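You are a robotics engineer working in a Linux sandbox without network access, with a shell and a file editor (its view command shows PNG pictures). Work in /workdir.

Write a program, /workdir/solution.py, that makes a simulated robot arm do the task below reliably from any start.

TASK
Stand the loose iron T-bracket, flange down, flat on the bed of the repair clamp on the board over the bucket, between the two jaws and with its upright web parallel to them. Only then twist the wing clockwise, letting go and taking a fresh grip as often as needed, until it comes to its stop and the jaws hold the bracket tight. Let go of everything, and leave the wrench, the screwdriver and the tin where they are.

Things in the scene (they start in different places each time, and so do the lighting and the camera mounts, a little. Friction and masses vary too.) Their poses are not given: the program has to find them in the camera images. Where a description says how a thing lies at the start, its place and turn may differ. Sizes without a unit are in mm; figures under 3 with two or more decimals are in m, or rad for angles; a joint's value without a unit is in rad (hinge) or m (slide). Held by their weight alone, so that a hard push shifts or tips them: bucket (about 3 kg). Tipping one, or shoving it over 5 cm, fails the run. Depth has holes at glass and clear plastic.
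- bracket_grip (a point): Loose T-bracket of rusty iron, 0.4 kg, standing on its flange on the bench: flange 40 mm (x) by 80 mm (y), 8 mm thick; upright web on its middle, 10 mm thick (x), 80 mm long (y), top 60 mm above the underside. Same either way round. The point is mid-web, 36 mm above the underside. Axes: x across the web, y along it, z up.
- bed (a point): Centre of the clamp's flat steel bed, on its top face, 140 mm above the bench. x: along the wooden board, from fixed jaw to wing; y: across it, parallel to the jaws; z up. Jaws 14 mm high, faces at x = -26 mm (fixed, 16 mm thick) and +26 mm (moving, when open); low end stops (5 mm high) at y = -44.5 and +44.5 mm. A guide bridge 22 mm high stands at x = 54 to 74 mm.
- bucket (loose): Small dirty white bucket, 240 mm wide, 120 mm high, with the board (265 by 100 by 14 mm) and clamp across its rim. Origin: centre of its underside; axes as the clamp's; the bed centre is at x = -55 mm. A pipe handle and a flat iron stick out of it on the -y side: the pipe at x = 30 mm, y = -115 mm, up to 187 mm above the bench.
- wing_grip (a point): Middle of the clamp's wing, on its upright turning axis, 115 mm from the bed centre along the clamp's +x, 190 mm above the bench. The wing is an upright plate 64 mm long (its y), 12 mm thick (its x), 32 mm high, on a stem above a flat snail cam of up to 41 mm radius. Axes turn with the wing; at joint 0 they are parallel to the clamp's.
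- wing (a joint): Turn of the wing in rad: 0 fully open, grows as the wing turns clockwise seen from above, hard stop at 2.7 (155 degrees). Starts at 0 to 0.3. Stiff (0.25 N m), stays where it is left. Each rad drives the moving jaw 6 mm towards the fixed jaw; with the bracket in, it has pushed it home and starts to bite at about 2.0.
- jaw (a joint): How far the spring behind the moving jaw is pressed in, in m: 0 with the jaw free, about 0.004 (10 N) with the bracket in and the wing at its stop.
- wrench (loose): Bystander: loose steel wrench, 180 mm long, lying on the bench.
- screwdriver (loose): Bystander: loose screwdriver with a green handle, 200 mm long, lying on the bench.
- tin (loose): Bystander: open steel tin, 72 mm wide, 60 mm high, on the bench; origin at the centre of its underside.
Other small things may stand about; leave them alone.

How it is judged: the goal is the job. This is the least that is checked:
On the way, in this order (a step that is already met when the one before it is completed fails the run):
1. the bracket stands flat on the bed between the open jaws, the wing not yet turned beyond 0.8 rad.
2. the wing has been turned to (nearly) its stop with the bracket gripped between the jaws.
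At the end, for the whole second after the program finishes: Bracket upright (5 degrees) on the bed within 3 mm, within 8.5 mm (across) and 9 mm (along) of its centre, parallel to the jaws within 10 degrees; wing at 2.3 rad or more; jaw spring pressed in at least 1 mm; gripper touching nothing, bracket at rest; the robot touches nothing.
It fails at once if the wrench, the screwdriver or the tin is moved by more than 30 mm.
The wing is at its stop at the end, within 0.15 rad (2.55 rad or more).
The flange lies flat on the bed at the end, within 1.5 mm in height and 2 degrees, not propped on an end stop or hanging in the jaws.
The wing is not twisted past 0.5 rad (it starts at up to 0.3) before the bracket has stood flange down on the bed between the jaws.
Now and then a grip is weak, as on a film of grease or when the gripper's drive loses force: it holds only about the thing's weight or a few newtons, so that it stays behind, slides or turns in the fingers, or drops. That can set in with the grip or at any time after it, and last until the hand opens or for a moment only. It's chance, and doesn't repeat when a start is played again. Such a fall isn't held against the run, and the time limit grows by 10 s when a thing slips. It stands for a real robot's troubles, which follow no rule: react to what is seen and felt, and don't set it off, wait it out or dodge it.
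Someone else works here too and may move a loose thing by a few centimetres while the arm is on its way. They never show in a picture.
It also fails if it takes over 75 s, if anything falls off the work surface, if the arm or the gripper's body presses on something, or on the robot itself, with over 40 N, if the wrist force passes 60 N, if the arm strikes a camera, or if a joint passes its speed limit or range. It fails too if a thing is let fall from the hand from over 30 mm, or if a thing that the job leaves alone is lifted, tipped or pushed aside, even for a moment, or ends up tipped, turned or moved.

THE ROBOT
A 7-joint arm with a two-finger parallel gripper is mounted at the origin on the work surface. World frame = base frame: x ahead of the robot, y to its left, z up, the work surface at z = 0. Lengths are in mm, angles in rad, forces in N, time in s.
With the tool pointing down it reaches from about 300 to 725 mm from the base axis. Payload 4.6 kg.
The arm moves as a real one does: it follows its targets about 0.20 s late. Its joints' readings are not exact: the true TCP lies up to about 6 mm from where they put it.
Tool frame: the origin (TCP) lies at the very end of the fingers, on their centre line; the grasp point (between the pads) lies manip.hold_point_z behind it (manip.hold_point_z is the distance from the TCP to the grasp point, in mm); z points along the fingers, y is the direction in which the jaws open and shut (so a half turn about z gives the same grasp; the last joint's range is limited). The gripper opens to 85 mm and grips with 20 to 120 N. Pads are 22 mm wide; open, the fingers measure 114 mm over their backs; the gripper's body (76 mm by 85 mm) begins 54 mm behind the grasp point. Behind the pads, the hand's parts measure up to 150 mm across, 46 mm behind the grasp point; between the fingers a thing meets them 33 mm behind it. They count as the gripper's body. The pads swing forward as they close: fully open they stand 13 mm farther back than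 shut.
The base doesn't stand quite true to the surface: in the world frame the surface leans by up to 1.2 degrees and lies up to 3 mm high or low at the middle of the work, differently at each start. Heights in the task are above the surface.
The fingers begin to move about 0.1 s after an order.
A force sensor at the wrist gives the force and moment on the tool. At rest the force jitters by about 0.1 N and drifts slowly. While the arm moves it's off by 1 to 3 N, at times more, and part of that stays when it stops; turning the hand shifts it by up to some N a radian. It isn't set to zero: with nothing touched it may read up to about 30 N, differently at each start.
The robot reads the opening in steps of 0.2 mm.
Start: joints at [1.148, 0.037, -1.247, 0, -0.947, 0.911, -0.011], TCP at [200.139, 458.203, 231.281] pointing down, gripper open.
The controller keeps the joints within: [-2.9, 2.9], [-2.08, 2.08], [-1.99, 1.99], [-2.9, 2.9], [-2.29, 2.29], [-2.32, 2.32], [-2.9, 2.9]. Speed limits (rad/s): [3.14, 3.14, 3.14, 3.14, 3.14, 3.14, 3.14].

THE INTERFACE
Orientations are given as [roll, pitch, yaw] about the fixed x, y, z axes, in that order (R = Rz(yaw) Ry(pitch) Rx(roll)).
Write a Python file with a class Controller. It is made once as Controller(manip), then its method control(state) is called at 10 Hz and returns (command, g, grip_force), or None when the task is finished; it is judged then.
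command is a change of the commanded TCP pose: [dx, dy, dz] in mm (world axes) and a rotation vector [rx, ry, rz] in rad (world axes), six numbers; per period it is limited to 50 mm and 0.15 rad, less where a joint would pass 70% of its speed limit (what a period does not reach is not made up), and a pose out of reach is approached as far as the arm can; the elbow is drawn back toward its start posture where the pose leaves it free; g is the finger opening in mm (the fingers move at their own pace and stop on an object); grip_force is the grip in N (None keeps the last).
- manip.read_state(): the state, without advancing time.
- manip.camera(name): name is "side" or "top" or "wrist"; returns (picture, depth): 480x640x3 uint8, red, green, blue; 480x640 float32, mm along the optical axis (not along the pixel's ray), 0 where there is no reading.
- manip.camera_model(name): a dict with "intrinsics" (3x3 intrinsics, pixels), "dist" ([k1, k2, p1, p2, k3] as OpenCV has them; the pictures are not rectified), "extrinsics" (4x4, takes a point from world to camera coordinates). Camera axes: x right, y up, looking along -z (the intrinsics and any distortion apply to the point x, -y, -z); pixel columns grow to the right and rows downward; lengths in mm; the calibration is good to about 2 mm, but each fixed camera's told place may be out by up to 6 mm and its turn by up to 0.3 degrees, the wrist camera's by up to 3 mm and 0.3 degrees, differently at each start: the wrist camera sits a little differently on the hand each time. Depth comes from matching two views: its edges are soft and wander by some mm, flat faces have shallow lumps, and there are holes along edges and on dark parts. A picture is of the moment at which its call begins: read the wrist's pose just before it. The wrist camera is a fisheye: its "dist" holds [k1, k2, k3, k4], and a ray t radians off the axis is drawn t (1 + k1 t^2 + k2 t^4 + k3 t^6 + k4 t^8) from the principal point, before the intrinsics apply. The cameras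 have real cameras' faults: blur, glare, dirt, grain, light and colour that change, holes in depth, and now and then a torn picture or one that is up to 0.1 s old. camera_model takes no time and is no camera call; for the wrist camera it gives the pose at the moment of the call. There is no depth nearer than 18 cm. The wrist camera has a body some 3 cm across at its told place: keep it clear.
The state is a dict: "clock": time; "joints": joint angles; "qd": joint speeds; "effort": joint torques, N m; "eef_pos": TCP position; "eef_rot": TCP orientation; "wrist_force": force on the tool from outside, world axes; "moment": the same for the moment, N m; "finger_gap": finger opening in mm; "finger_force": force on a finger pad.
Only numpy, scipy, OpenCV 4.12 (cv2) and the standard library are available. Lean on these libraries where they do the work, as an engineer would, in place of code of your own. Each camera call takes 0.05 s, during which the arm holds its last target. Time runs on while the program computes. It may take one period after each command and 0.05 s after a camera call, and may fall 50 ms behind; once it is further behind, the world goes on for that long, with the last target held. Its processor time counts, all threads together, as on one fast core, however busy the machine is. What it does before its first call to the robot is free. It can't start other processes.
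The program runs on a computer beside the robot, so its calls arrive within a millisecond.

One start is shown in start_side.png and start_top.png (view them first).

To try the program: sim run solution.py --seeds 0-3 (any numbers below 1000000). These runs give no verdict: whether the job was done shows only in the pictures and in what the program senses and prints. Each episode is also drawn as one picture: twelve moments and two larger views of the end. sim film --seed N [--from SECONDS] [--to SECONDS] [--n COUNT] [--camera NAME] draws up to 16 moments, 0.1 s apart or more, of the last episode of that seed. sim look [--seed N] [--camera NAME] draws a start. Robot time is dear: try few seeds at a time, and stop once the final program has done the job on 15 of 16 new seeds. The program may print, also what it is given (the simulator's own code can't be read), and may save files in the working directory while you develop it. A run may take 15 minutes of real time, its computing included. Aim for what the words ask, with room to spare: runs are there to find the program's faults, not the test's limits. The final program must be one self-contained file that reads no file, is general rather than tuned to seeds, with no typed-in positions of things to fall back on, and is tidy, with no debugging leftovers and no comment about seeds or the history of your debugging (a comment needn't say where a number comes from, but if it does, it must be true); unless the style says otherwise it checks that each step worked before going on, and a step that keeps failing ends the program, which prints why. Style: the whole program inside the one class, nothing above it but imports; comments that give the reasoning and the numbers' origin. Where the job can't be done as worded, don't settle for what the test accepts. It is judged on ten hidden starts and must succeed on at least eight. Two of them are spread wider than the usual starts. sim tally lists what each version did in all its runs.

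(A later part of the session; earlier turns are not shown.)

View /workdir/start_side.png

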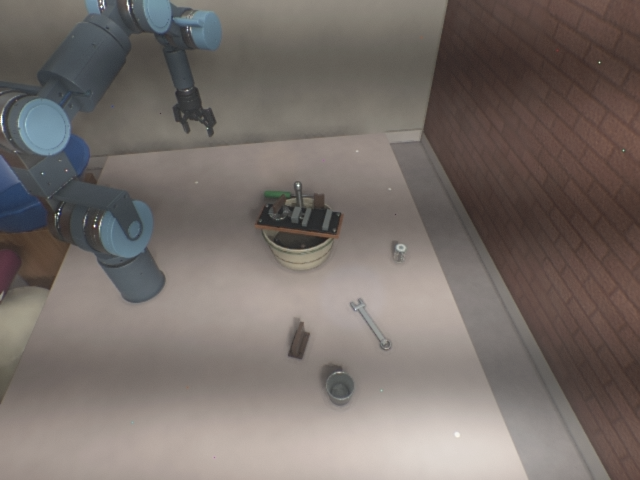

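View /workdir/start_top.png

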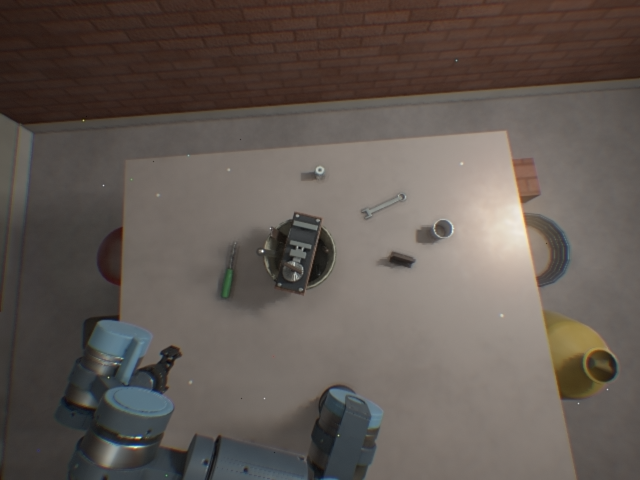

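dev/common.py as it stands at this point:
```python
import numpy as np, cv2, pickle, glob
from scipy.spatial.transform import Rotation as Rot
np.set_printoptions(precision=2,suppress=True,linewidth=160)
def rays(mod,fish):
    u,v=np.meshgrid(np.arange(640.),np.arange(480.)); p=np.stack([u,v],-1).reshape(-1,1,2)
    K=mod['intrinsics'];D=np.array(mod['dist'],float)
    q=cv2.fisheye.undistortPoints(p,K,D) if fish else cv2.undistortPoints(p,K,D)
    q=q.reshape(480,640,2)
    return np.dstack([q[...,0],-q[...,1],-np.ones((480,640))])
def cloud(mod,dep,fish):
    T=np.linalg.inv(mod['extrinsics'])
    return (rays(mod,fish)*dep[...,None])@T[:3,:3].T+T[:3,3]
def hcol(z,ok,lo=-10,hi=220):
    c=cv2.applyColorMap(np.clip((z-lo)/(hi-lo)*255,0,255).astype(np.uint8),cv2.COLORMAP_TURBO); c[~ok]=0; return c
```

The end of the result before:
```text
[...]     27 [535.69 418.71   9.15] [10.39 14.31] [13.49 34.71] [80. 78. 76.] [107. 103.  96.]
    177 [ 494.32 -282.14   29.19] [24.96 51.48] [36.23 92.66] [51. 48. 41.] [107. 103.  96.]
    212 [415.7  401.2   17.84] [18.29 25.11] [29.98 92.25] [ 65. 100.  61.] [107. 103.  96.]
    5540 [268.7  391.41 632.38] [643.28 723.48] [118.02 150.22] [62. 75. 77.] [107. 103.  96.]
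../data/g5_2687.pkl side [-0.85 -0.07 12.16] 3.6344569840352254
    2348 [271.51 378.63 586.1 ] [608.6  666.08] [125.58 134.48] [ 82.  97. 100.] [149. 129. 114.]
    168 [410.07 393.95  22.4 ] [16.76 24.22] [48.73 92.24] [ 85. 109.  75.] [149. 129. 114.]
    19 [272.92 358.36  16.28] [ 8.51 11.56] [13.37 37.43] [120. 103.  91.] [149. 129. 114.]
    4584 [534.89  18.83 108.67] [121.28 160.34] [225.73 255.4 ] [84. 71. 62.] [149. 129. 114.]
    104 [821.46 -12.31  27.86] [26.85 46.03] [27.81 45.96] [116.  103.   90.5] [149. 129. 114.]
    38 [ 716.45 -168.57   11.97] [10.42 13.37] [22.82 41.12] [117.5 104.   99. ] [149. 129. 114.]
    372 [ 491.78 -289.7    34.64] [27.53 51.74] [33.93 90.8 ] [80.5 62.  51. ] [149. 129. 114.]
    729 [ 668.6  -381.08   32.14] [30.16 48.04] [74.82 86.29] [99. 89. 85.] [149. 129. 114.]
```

```bash
cd /workdir; cat > dev/views.py <<'E'
import numpy as np, cv2, pickle, os
from scipy.spatial.transform import Rotation as Rot
np.set_printoptions(precision=2,suppress=True,linewidth=160)
class Controller:
    def __init__(s, manip):
        s.m=manip; s.g=85; s.f=60; s.gen=s.run(); s.log=[]; s.views=[]
    def control(s, st):
        s.st=st; s.log.append(dict(st,cmd=getattr(s,'p',None),cyaw=getattr(s,'yaw',None)))
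        try: c=next(s.gen)
        except StopIteration:
            pickle.dump(dict(log=s.log,views=s.views),open('/workdir/data/v%d.pkl'%abs(s.log[0]['wrist_force'][0]*100),'wb')); return None
        return c,s.g,s.f
    def snap(s,tag,n='wrist'):
        st=s.m.read_state(); mod=s.m.camera_model(n); im,dep=s.m.camera(n); s.views.append((tag,st,mod,im,dep)); return mod,im,dep
    def move(s,p,yaw,v=350,w=1.0,wait=5):
        p=np.array(p,float);p0=s.p.copy();y0=s.yaw
        n=int(np.ceil(max(np.linalg.norm(p-p0)/v,abs(yaw-y0)/w,.25)*15))
        for i in range(1,n+1):
            u=.5-.5*np.cos(np.pi*i/n); q=p0+(p-p0)*u; y=y0+(yaw-y0)*u
            c=np.r_[q-s.p,0,0,y-s.yaw]; s.p=q;s.yaw=y; yield c
        for i in range(wait): yield np.zeros(6)
        print(s.st['clock'],'err',s.st['eef_pos']-s.p,s.st['eef_rot'][2]-s.yaw,s.st['joints'],s.st['wrist_force'],s.st['moment'])
    def run(s):
        s.p=s.st['eef_pos'].copy(); s.yaw=s.st['eef_rot'][2]
        mod,im,dep=s.snap('top','top'); s.snap('side','side')
        K=mod['intrinsics'];u,v=np.meshgrid(np.arange(640.),np.arange(480.))
        T=np.linalg.inv(mod['extrinsics'])
        P=(np.dstack([(u-K[0,2])/K[0,0],-(v-K[1,2])/K[1,1],-np.ones_like(u)])*dep[...,None])@T[:3,:3].T+T[:3,3]
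        ok=(dep>0)&(P[...,0]>220)&(P[...,0]<850)&(abs(P[...,1])<550)
        Q=P[ok][::7];A=np.c_[Q[:,:2],np.ones(len(Q))];c=np.zeros(3)
        for tol in(25,10,6):
            k=abs(Q[:,2]-A@c)<tol;c=np.linalg.lstsq(A[k],Q[k,2],rcond=None)[0]
        h=P[...,2]-P[...,0]*c[0]-P[...,1]*c[1]-c[2]
        Q=P[ok&(h>130)&(h<160)&(P[...,1]<380)]; B=Q.mean(0); w,v=np.linalg.eigh(np.cov(Q[:,:2].T)); ax=v[:,1]*np.sign(v[0,1]); byaw=np.arctan2(ax[1],ax[0])
        N,L,S,_=cv2.connectedComponentsWithStats(cv2.morphologyEx((ok&(h>10)).astype(np.uint8),cv2.MORPH_CLOSE,np.ones((3,3))))
        for i in range(1,N):
            k=(L==i)&ok
            if k.sum()<80: continue
            Q=P[k]; w,v=np.linalg.eigh(np.cov(Q[:,:2].T)); e=np.sqrt(w*12)
            if 38<np.percentile(h[k],95)<70 and e[1]>1.8*e[0]: G=Q.mean(0); gy=np.arctan2(v[1,1],v[0,1])
        gy=(gy+1.3)%np.pi-1.3
        print(B,byaw,G,gy)
        ty=byaw+np.pi/2; ex=np.array([np.cos(ty),np.sin(ty)])
        yield from s.move([*(B[:2]-ex*60),280],ty); s.snap('c280')
        yield from s.move([*(B[:2]-ex*60),240],ty); s.snap('c240');s.snap('c240b')
        yield from s.move([*(B[:2]+ax*55),240],ty); s.snap('bed')
        ex=np.array([np.cos(gy),np.sin(gy)])
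        yield from s.move([*(G[:2]-ex*50),240],gy); s.snap('b240')
        yield from s.move([*(G[:2]-ex*50),130],gy); s.snap('b130')
        yield from s.move([*(G[:2]),110],gy); s.snap('b110')
        s.g=50
        yield from s.move([*(G[:2]),85],gy); s.snap('b85')
        s.g=10
        yield from s.move([*(G[:2]),86],gy); s.snap('b86')
E
sim run dev/views.py --seeds 0-3; ls data
```

```text
seed 0: ran (14.35 s)
  peaks (forces smoothed over 0.04 s; joint_speed as a share of its limit): {'wrist_N': 1.22, 'joint_speed': 0.28}
  printed:
    [598.52 110.53 152.44] -0.3900497672055749 [ 494.41 -118.25   33.23] -1.1568898130194605
    3.0 err [-0.08  0.39  0.25] 0.00029540276245620944 [ 0.09  0.31 -0.89  0.   -0.81  1.14 -1.09] [  7.74  15.17 -25.96] [ 0.37 -0.44 -0.16]
    3.95 err [0.19 0.19 0.53] 3.397968122209605e-05 [ 0.09  0.29 -0.99  0.   -0.81  1.05 -1.09] [  7.79  15.55 -25.92] [ 0.37 -0.44 -0.16]
    4.95 err [-0.32 -0.38  0.36] -0.00023254852878240584 [ 0.13  0.56 -0.69 -0.   -0.66  1.23 -1.05] [  7.85  15.63 -26.03] [ 0.38 -0.45 -0.16]
    9.1 err [0.1  0.08 0.2 ] 0.00017167130406825493 [-0.16 -0.02 -1.28 -0.   -0.98  0.91  0.99] [  8.57  12.45 -25.85] [ 0.38 -0.04  0.12]
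    10.15 err [0.19 0.18 0.9 ] -2.0245107761329706e-06 [-0.16 -0.02 -1.51  0.   -0.94  0.71  0.99] [  8.64  12.42 -25.93] [ 0.39 -0.03  0.11]
    11.1 err [0.07 0.46 0.38] 0.00015086047491275068 [-0.25  0.08 -1.46  0.   -0.89  0.71  0.91] [  8.6   12.02 -25.93] [ 0.39 -0.03  0.12]
    12.05 err [0.16 0.19 0.42] 1.583855990827665e-05 [-0.25  0.09 -1.5   0.   -0.87  0.67  0.91] [  8.52  12.23 -25.89] [ 0.39 -0.03  0.12]
    13.0 err [0.19 0.19 0.04] 4.073684994443383e-05 [-0.25  0.09 -1.5   0.   -0.87  0.68  0.91] [  8.78  12.11 -25.9 ] [ 0.39 -0.04  0.12]
seed 1: ran (14.65 s)
  peaks (forces smoothed over 0.04 s; joint_speed as a share of its limit): {'wrist_N': 1.22, 'joint_speed': 0.39}
  printed:
    [563.13 207.86 142.46] 0.3723963553045627 [ 467.05 -326.47   24.58] -0.7430241679247314
    2.8 err [-0.13  0.36  0.22] 5.700151829834965e-05 [ 0.25  0.4  -0.79  0.   -0.75  1.2  -1.7 ] [  2.74 -13.49  -6.68] [-0.17 -0.02 -0.02]
    3.75 err [0.17 0.15 0.45] -4.7622126686741595e-05 [ 0.24  0.37 -0.9   0.   -0.76  1.11 -1.7 ] [  3.28 -13.48  -6.75] [-0.18 -0.02 -0.03]
    4.75 err [-0.   -0.67  0.26] -0.0004314679395627241 [ 0.35  0.56 -0.69 -0.   -0.66  1.23 -1.6 ] [  2.98 -13.4   -6.53] [-0.18 -0.01 -0.03]
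    9.4 err [0.15 0.2  0.17] 0.0002372899944573792 [-0.61  0.1  -1.17  0.   -0.91  0.96  0.14] [  0.59 -13.73  -6.78] [ 0.04  0.06 -0.12]
    10.45 err [0.28 0.03 0.88] 4.243507269130475e-06 [-0.61  0.11 -1.39  0.   -0.88  0.76  0.14] [  0.6  -13.61  -6.32] [ 0.03  0.05 -0.11]
    11.4 err [-0.05  0.32  0.32] -0.00010280178949484409 [-0.62  0.27 -1.27  0.   -0.8   0.8   0.12] [  0.61 -13.82  -6.58] [ 0.04  0.06 -0.11]
    12.35 err [0.15 0.11 0.38] -4.2209157451900126e-05 [-0.62  0.28 -1.31  0.   -0.79  0.76  0.12] [  0.67 -13.97  -6.49] [ 0.04  0.05 -0.11]
    13.3 err [ 0.08  0.14 -0.14] -2.6227435973247282e-05 [-0.62  0.28 -1.3   0.   -0.79  0.76  0.12] [  0.42 -13.66  -6.3 ] [ 0.03  0.05 -0.11]
seed 2: ran (11.85 s)
  peaks (forces smoothed over 0.04 s; joint_speed as a share of its limit): {'wrist_N': 1.15, 'joint_speed': 0.28}; upsets: ['bracket was moved 19 mm at 7.1 s']
  printed:
    [456.5  168.04 142.84] -0.30061501691084386 [ 457.33 -156.44   21.92] 0.9019620094643528
    2.5 err [-0.09  0.41  0.19] 0.000212489630592394 [ 0.24 -0.09 -1.25  0.   -1.03  0.95 -1.03] [ -0.75  -5.6  -22.19] [ 0.17  0.31 -0.09]
    3.45 err [0.17 0.2  0.5 ] -3.2449811023571584e-05 [ 0.24 -0.11 -1.35  0.   -1.02  0.87 -1.04] [ -0.71  -5.83 -22.  ] [ 0.18  0.31 -0.09]
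    4.45 err [-0.2  -0.17  0.34] -0.00015797471663003826 [ 0.28  0.14 -1.14  0.   -0.9   0.97 -0.99] [ -0.42  -5.62 -21.96] [ 0.19  0.31 -0.09]
    6.6 err [0.13 0.44 0.21] 0.00035939855836741863 [-0.44 -0.06 -1.31 -0.   -1.    0.89 -1.34] [ -0.96  -6.06 -22.31] [ 0.29  0.23 -0.07]
    7.65 err [0.27 0.02 0.95] -8.573359456964802e-05 [-0.44 -0.05 -1.54 -0.   -0.96  0.69 -1.34] [ -0.81  -6.08 -22.01] [ 0.29  0.24 -0.07]
    8.6 err [-0.08 -0.13  0.32] -0.00016340069627340803 [-0.34  0.   -1.54 -0.   -0.93  0.68 -1.24] [ -0.54  -6.07 -22.14] [ 0.3   0.24 -0.07]
    9.55 err [0.2  0.16 0.43] -3.5529371523512765e-05 [-0.34  0.01 -1.58  0.   -0.91  0.64 -1.24] [ -0.72  -5.75 -21.95] [ 0.29  0.23 -0.07]
    10.5 err [0.   0.22 0.04] -3.1189429258615675e-05 [-0.34  0.01 -1.58 -0.   -0.91  0.64 -1.24] [ -0.68  -5.85 -22.  ] [ 0.29  0.24 -0.08]
seed 3: ran (12.55 s)
  peaks (forces smoothed over 0.04 s; joint_speed as a share of its limit): {'wrist_N': 1.23, 'joint_speed': 0.35}; upsets: ['bracket was moved 25 mm at 6.1 s']
  printed:
    [554.88  37.08 140.57] 0.06428626555788167 [ 432.76 -220.79   22.15] 1.4443388955696672
    3.2 err [-0.04  0.4   0.25] 0.0001489412936741541 [-0.05  0.24 -0.95  0.   -0.84  1.1  -1.69] [7.13 0.04 0.21] [ 0.01 -0.09 -0.06]
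    4.15 err [0.2  0.21 0.54] 4.804936182734032e-05 [-0.05  0.23 -1.05  0.   -0.85  1.02 -1.69] [ 7.17 -0.14  0.28] [ 0.01 -0.09 -0.05]
    5.15 err [-0.22 -0.54  0.32] -0.00039594965461087206 [ 0.06  0.4  -0.87 -0.   -0.75  1.12 -1.58] [ 7.1  -0.18  0.03] [-0.   -0.08 -0.06]
    7.3 err [0.25 0.47 0.35] 0.0003932866721523265 [-0.58  0.05 -1.21  0.   -0.94  0.94 -2.02] [ 7.19 -0.08  0.11] [ 0.01 -0.08 -0.06]
    8.35 err [0.2  0.14 0.89] -2.00854842904441e-05 [-0.58  0.06 -1.44  0.   -0.91  0.74 -2.02] [ 7.26 -0.24  0.16] [ 0.   -0.09 -0.05]
    9.3 err [ 0.13 -0.11  0.35] -0.00013773978214470795 [-0.48  0.01 -1.53  0.   -0.92  0.68 -1.93] [ 6.88 -0.21  0.54] [ 0.   -0.09 -0.05]
    10.25 err [0.16 0.19 0.42] 2.8733001077307918e-05 [-0.48  0.02 -1.57  0.   -0.9   0.65 -1.93] [ 6.94 -0.19  0.16] [ 0.01 -0.1  -0.05]
    11.2 err [0.03 0.25 0.05] 2.108834847347474e-05 [-0.48  0.02 -1.57  0.   -0.9   0.65 -1.93] [ 7.08 -0.01  0.39] [ 0.02 -0.08 -0.06]
seed 0 drawn, picture: /workdir/pics/film_10_0.png
seed 1 drawn, picture: /workdir/pics/film_10_1.png
seed 2 drawn, picture: /workdir/pics/film_10_2.png
seed 3 drawn, picture: /workdir/pics/film_10_3.png
4 run
g0_885.pkl
g1_884.pkl
g2_883.pkl
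g3_886.pkl
g4_2689.pkl
g5_2687.pkl
v237.pkl
v58.pkl
v720.pkl
v785.pkl
```

```bash
cd /workdir/dev; cat > v3.py <<'E'
from common import *
import sys
d=pickle.load(open(sys.argv[1],'rb'))
V={v[0]:v for v in d['views']}
def pair(t):
    _,st,mod,im,dep=V[t]; P=cloud(mod,dep,1)
    lo,hi=(110,220) if t[0]=='c' or t=='bed' else (-10,70)
    return cv2.resize(np.vstack([im[110:350,160:480,::-1],hcol(P[...,2],dep>0,lo,hi)[110:350,160:480]]),None,fx=2,fy=2,interpolation=cv2.INTER_CUBIC)
cv2.imwrite('../pics/a.png',np.hstack([pair(t) for t in('c280','c240','bed')]))
cv2.imwrite('../pics/b.png',np.hstack([pair(t) for t in('b130','b110','b86')]))
E
python3 v3.py ../data/v785.pkl
```

View /workdir/pics/a.png

View /workdir/pics/b.png

View /workdir/pics/film_10_2.png

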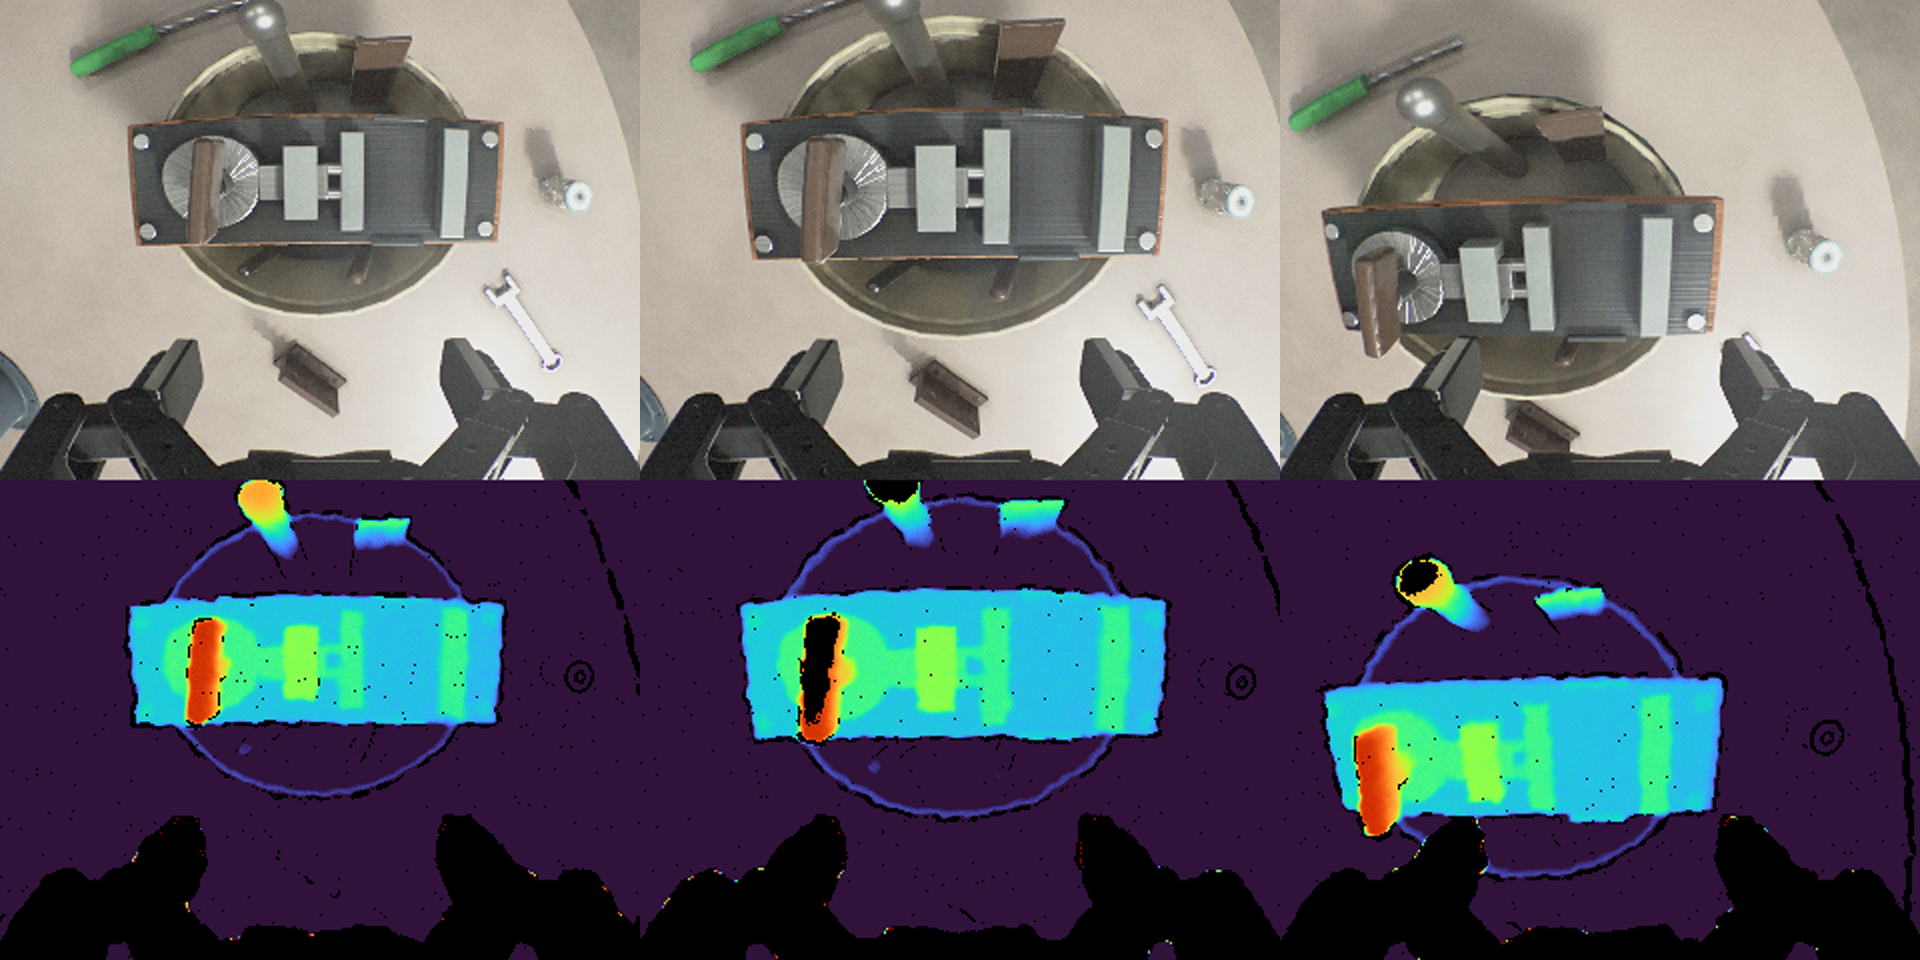

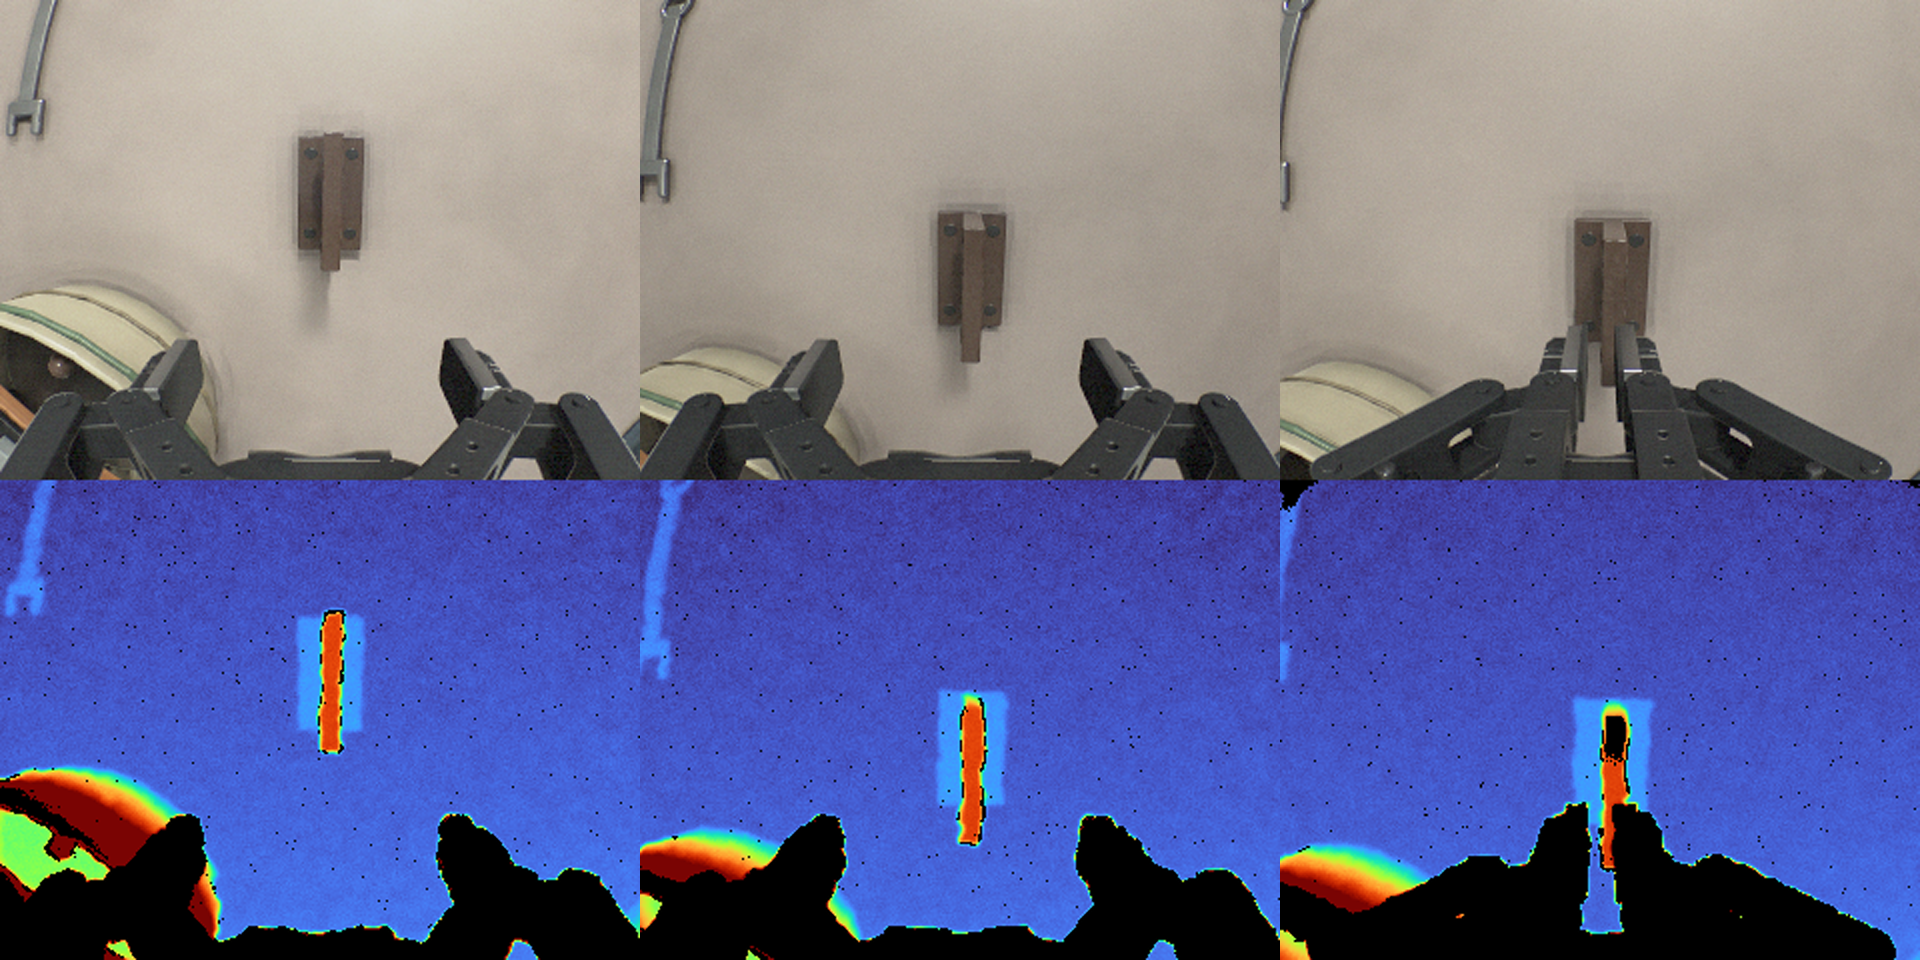

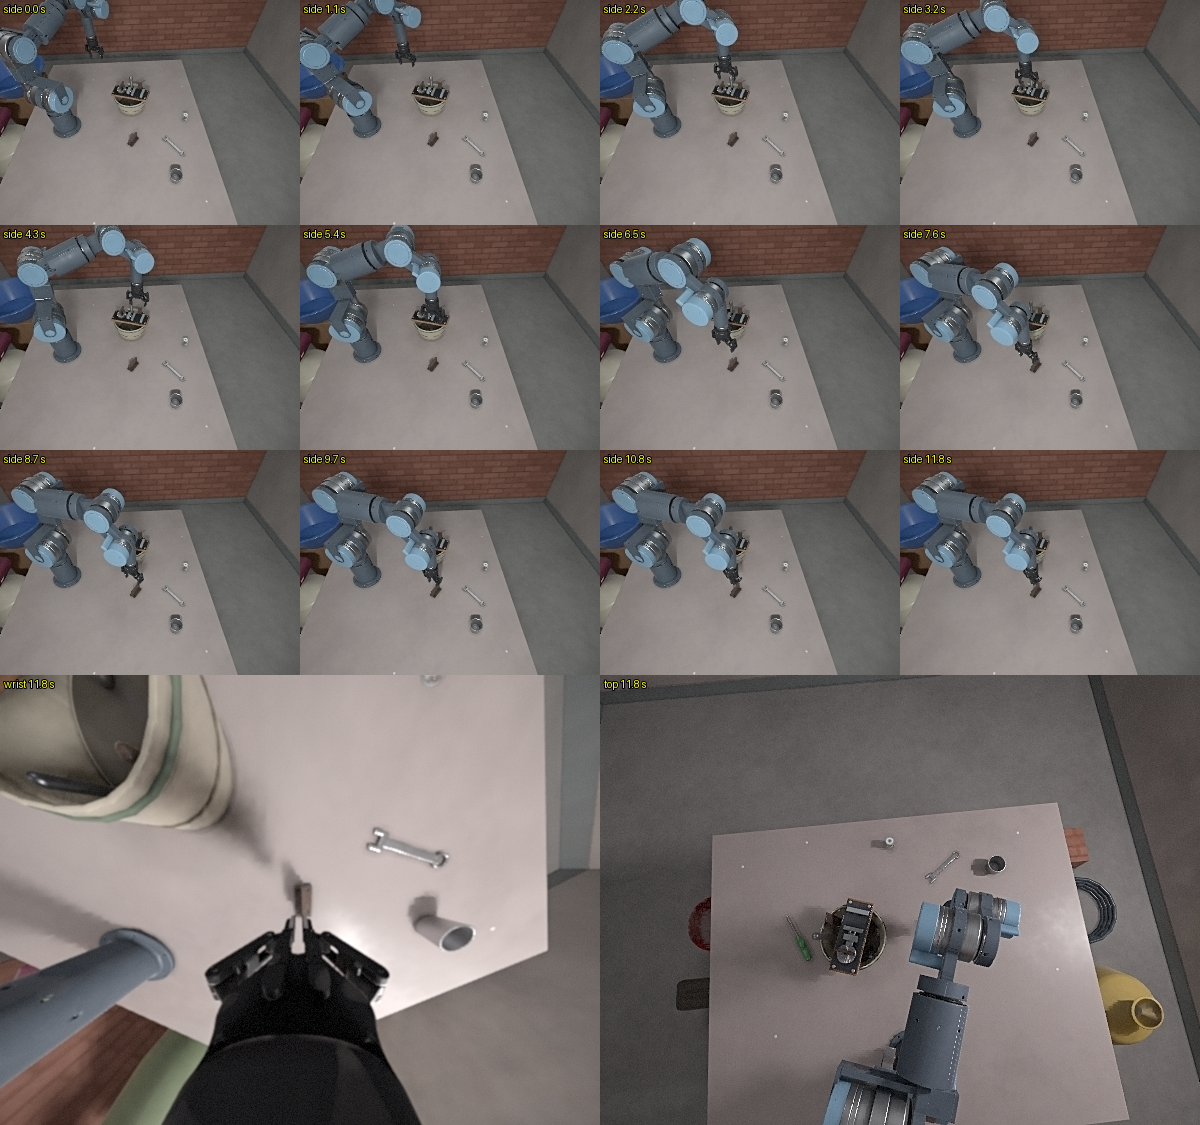

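```bash
cd /workdir/dev; cat > v4.py <<'E'
from common import *
from scipy.interpolate import griddata
out=[]
for f in sorted(glob.glob('../data/v*.pkl')):
    d=pickle.load(open(f,'rb')); V={v[0]:v for v in d['views']}
    for t in ('c280','c240','bed','b240','b130'):
        _,st,mod,im,dep=V[t]; P=cloud(mod,dep,1); ok=(dep>0)&(dep<520)
        r=np.hypot(*(P[...,:2]-np.linalg.inv(mod['extrinsics'])[:2,3]).transpose(2,0,1))
        Q=P[ok&(r<330)&(P[...,0]>200)&(P[...,0]<800)][::5];A=np.c_[Q[:,:2],np.ones(len(Q))];c=np.zeros(3)
        for tol in(25,8,3):
            k=abs(Q[:,2]-A@c)<tol;c=np.linalg.lstsq(A[k],Q[k,2],rcond=None)[0]
        print(f,t,c[:2]*57.3,c@[500,0,1],np.std((Q[:,2]-A@c)[k]))
        if t!='c280':continue
        h=P[...,2]-P[...,0]*c[0]-P[...,1]*c[1]-c[2]
        k=ok&(h>128)&(h<165)&(r<250)
        N,L,S,_=cv2.connectedComponentsWithStats(k.astype(np.uint8)); k=L==1+np.argmax(S[1:,4])
        (cx,cy),(w,l),a=cv2.minAreaRect(P[k][:,:2].astype(np.float32)); a=np.radians(a+(90 if w<l else 0)); 
        if np.cos(a)>0:a+=np.pi
        print(cx,cy,w,l,a)
        R=np.array([[np.cos(a),-np.sin(a)],[np.sin(a),np.cos(a)]])
        k=ok&(h>100)&(r<250); q=(P[k][:,:2]-[cx,cy])@R
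        X,Y=np.meshgrid(np.arange(-150,150,1/3),np.arange(70,-70,-1/3))
        H=griddata(q,h[k],(X,Y),'nearest'); C=griddata(q,im[k].astype(float),(X,Y),'linear',fill_value=0).astype(np.uint8)[...,::-1]
        o=np.hstack([hcol(H,H>0,125,170),C])
        for x in range(-140,150,20):
            for off in(0,900): cv2.putText(o,str(x),(off+(x+150)*3-10,12),0,.4,(255,255,255)); cv2.line(o,(off+(x+150)*3,14),(off+(x+150)*3,40),(255,255,255))
        for y in range(-60,70,20):
            for off in(0,900):cv2.putText(o,str(y),(off,(70-y)*3),0,.4,(255,255,255)); cv2.line(o,(off,(70-y)*3),(off+40,(70-y)*3),(255,255,255))
        out.append(o)
        print(np.round(H[150:170,::9].mean(0),1))
cv2.imwrite('../pics/a.png',np.vstack(out[:3]))
E
python3 v4.py
```

View /workdir/pics/a.png

```text
../data/v237.pkl c280 [-1.37 -0.41] -4.552426052602157 1.0222386830384371
569.9953002929688 197.41876220703125 265.4087829589844 101.29821014404297 3.496319818544436
[100.6 103.  106.3 108.  115.4 130.1 130.8 134.5 139.  140.2 140.4 140.8 140.3 140.5 140.4 141.2 144.9 150.4 154.  155.5 155.1 154.6 155.1 146.4 140.2 140.2
 140.  140.3 140.3 140.2 140.3 140.1 140.3 140.5 140.5 140.4 140.4 140.7 140.  143.1 148.4 153.6 154.  153.9 150.8 142.4 141.5 141.6 149.5 157.  161.9 162.9
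 162.3 162.1 163.1 162.5 156.1 142.6 140.7 141.1 141.7 142.  141.6 145.1 151.6 153.2 153.8 153.3 184.3 203.8 206.8 205.9 200.8 193.3 186.  167.6 165.  155.1
 153.8 153.6 151.8 148.5 145.2 142.1 140.8 140.5 141.  141.  141.  140.4 140.7 141.1 138.8 132.7 130.5 128.2 111.5 106.7 105.2 104.1]
../data/v237.pkl c240 [-1.37 -0.41] -4.388266980955466 0.9875239814628866
../data/v237.pkl bed [-1.34 -0.45] -3.8201787830368996 0.984943740086608
../data/v237.pkl b240 [-1.48  0.19] -4.716001329623442 0.9199579498359635
../data/v237.pkl b130 [-1.47  0.18] -4.2861130441729145 0.8350452686420571
../data/v58.pkl c280 [-0.07  0.48] -6.489594801516205 1.0238755880141972
446.2062683105469 162.53370666503906 100.67394256591797 266.85455322265625 2.8091011193930897
[121.5 121.7 121.8 121.9 122.1 122.5 131.6 135.9 137.3 139.6 140.1 140.  139.9 140.2 140.4 141.1 143.7 149.8 153.3 154.6 154.6 154.2 154.3 140.9 141.  140.9
 140.8 140.3 140.  140.2 140.1 140.  140.6 140.  139.6 139.9 141.  140.8 140.9 142.2 150.  153.6 153.8 154.5 153.3 143.3 140.5 140.4 141.7 142.6 162.4 162.2
 163.  162.4 162.  162.3 159.2 146.8 140.9 141.6 141.1 142.1 142.5 147.4 152.6 152.9 153.8 153.1 190.  180.4 206.8 206.  199.8 192.5 187.8 173.9 169.9 163.6
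 155.1 152.4 150.8 147.8 145.  142.8 140.5 140.1 139.6 140.1 139.8 140.6 140.1 139.8 137.5 133.1 130.6 129.  115.4 113.1 110.9 107.8]
../data/v58.pkl c240 [-0.07  0.48] -6.382907292371668 1.0035746139489057
../data/v58.pkl bed [-0.07  0.46] -6.238779264868886 0.9865074970766502
../data/v58.pkl b240 [-0.15  0.73] -7.520713471163447 0.9631245793079554
../data/v58.pkl b130 [-0.15  0.72] -7.256055710293569 0.8451091033411766
../data/v720.pkl c280 [0.57 0.1 ] -6.9307875945582555 1.0163476703700605
552.0482177734375 39.08393096923828 265.6663818359375 100.93570709228516 3.2057262082036737
[120.9 120.9 121.3 122.1 123.  124.  126.9 134.5 136.8 139.9 139.8 139.7 140.1 140.4 140.2 140.3 144.3 149.1 152.9 153.8 154.2 154.2 153.5 142.5 139.9 139.3
 139.3 140.1 139.3 140.3 140.5 140.3 139.5 139.7 139.6 139.8 139.  140.  140.5 140.1 146.2 152.4 154.1 153.1 153.8 148.  140.9 140.3 140.9 145.5 154.9 161.9
 161.8 162.5 161.9 161.9 160.8 149.7 143.7 140.  139.5 140.1 140.8 145.6 150.9 152.7 152.9 152.  152.7 187.4 188.6 205.8 204.1 199.6 189.2 186.7 167.9 165.1
 160.  154.1 151.2 148.4 145.1 142.4 139.9 139.6 140.  139.7 139.3 139.5 139.9 139.5 137.6 133.7 132.9 121.9 116.4 115.3 115.2 115.1]
../data/v720.pkl c240 [0.58 0.11] -6.904824460975 0.9890390096905836
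../data/v720.pkl bed [0.59 0.05] -6.426066982634472 1.000987881195688
../data/v720.pkl b240 [0.58 0.37] -7.596067133228545 0.9336965162039328
../data/v720.pkl b130 [0.57 0.36] -7.654873942181999 0.8452876282373734
../data/v785.pkl c280 [-0.7   0.46] 0.13180975404531914 1.045531153721936
592.672119140625 105.64216613769531 99.50421142578125 263.61083984375 2.7530943090365056
[106.  106.5 107.2 111.8 117.1 121.3 127.3 132.2 137.3 139.3 140.1 140.2 139.3 139.5 139.1 139.5 143.3 150.5 153.9 153.6 154.3 153.8 153.6 145.8 139.5 139.6
 140.1 139.8 139.5 139.5 138.7 139.9 139.5 139.3 139.5 139.4 139.2 139.7 139.9 140.5 148.3 153.6 152.8 152.8 152.3 148.2 142.4 140.8 140.5 145.8 160.7 161.1
 161.4 161.2 161.6 161.2 157.7 150.8 142.4 142.  141.8 141.7 141.2 149.9 153.3 153.  152.6 153.1 152.9 185.9 206.  205.6 202.  191.5 184.8 179.6 162.1 160.9
 152.1 151.1 150.8 150.1 146.9 142.6 140.1 139.5 139.3 139.5 139.6 139.7 139.6 136.8 133.2 131.7 124.7 122.4 111.1 109.6 105.  104.9]
../data/v785.pkl c240 [-0.7   0.46] 0.10709216490524742 1.0096007566773926
../data/v785.pkl bed [-0.72  0.45] 0.7305817835718162 0.9832719566431763
../data/v785.pkl b240 [-0.36  0.76] -0.592884090610756 0.9387144459117178
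../data/v785.pkl b130 [-0.37  0.76] -0.7229338519467525 0.8458566179086733
```

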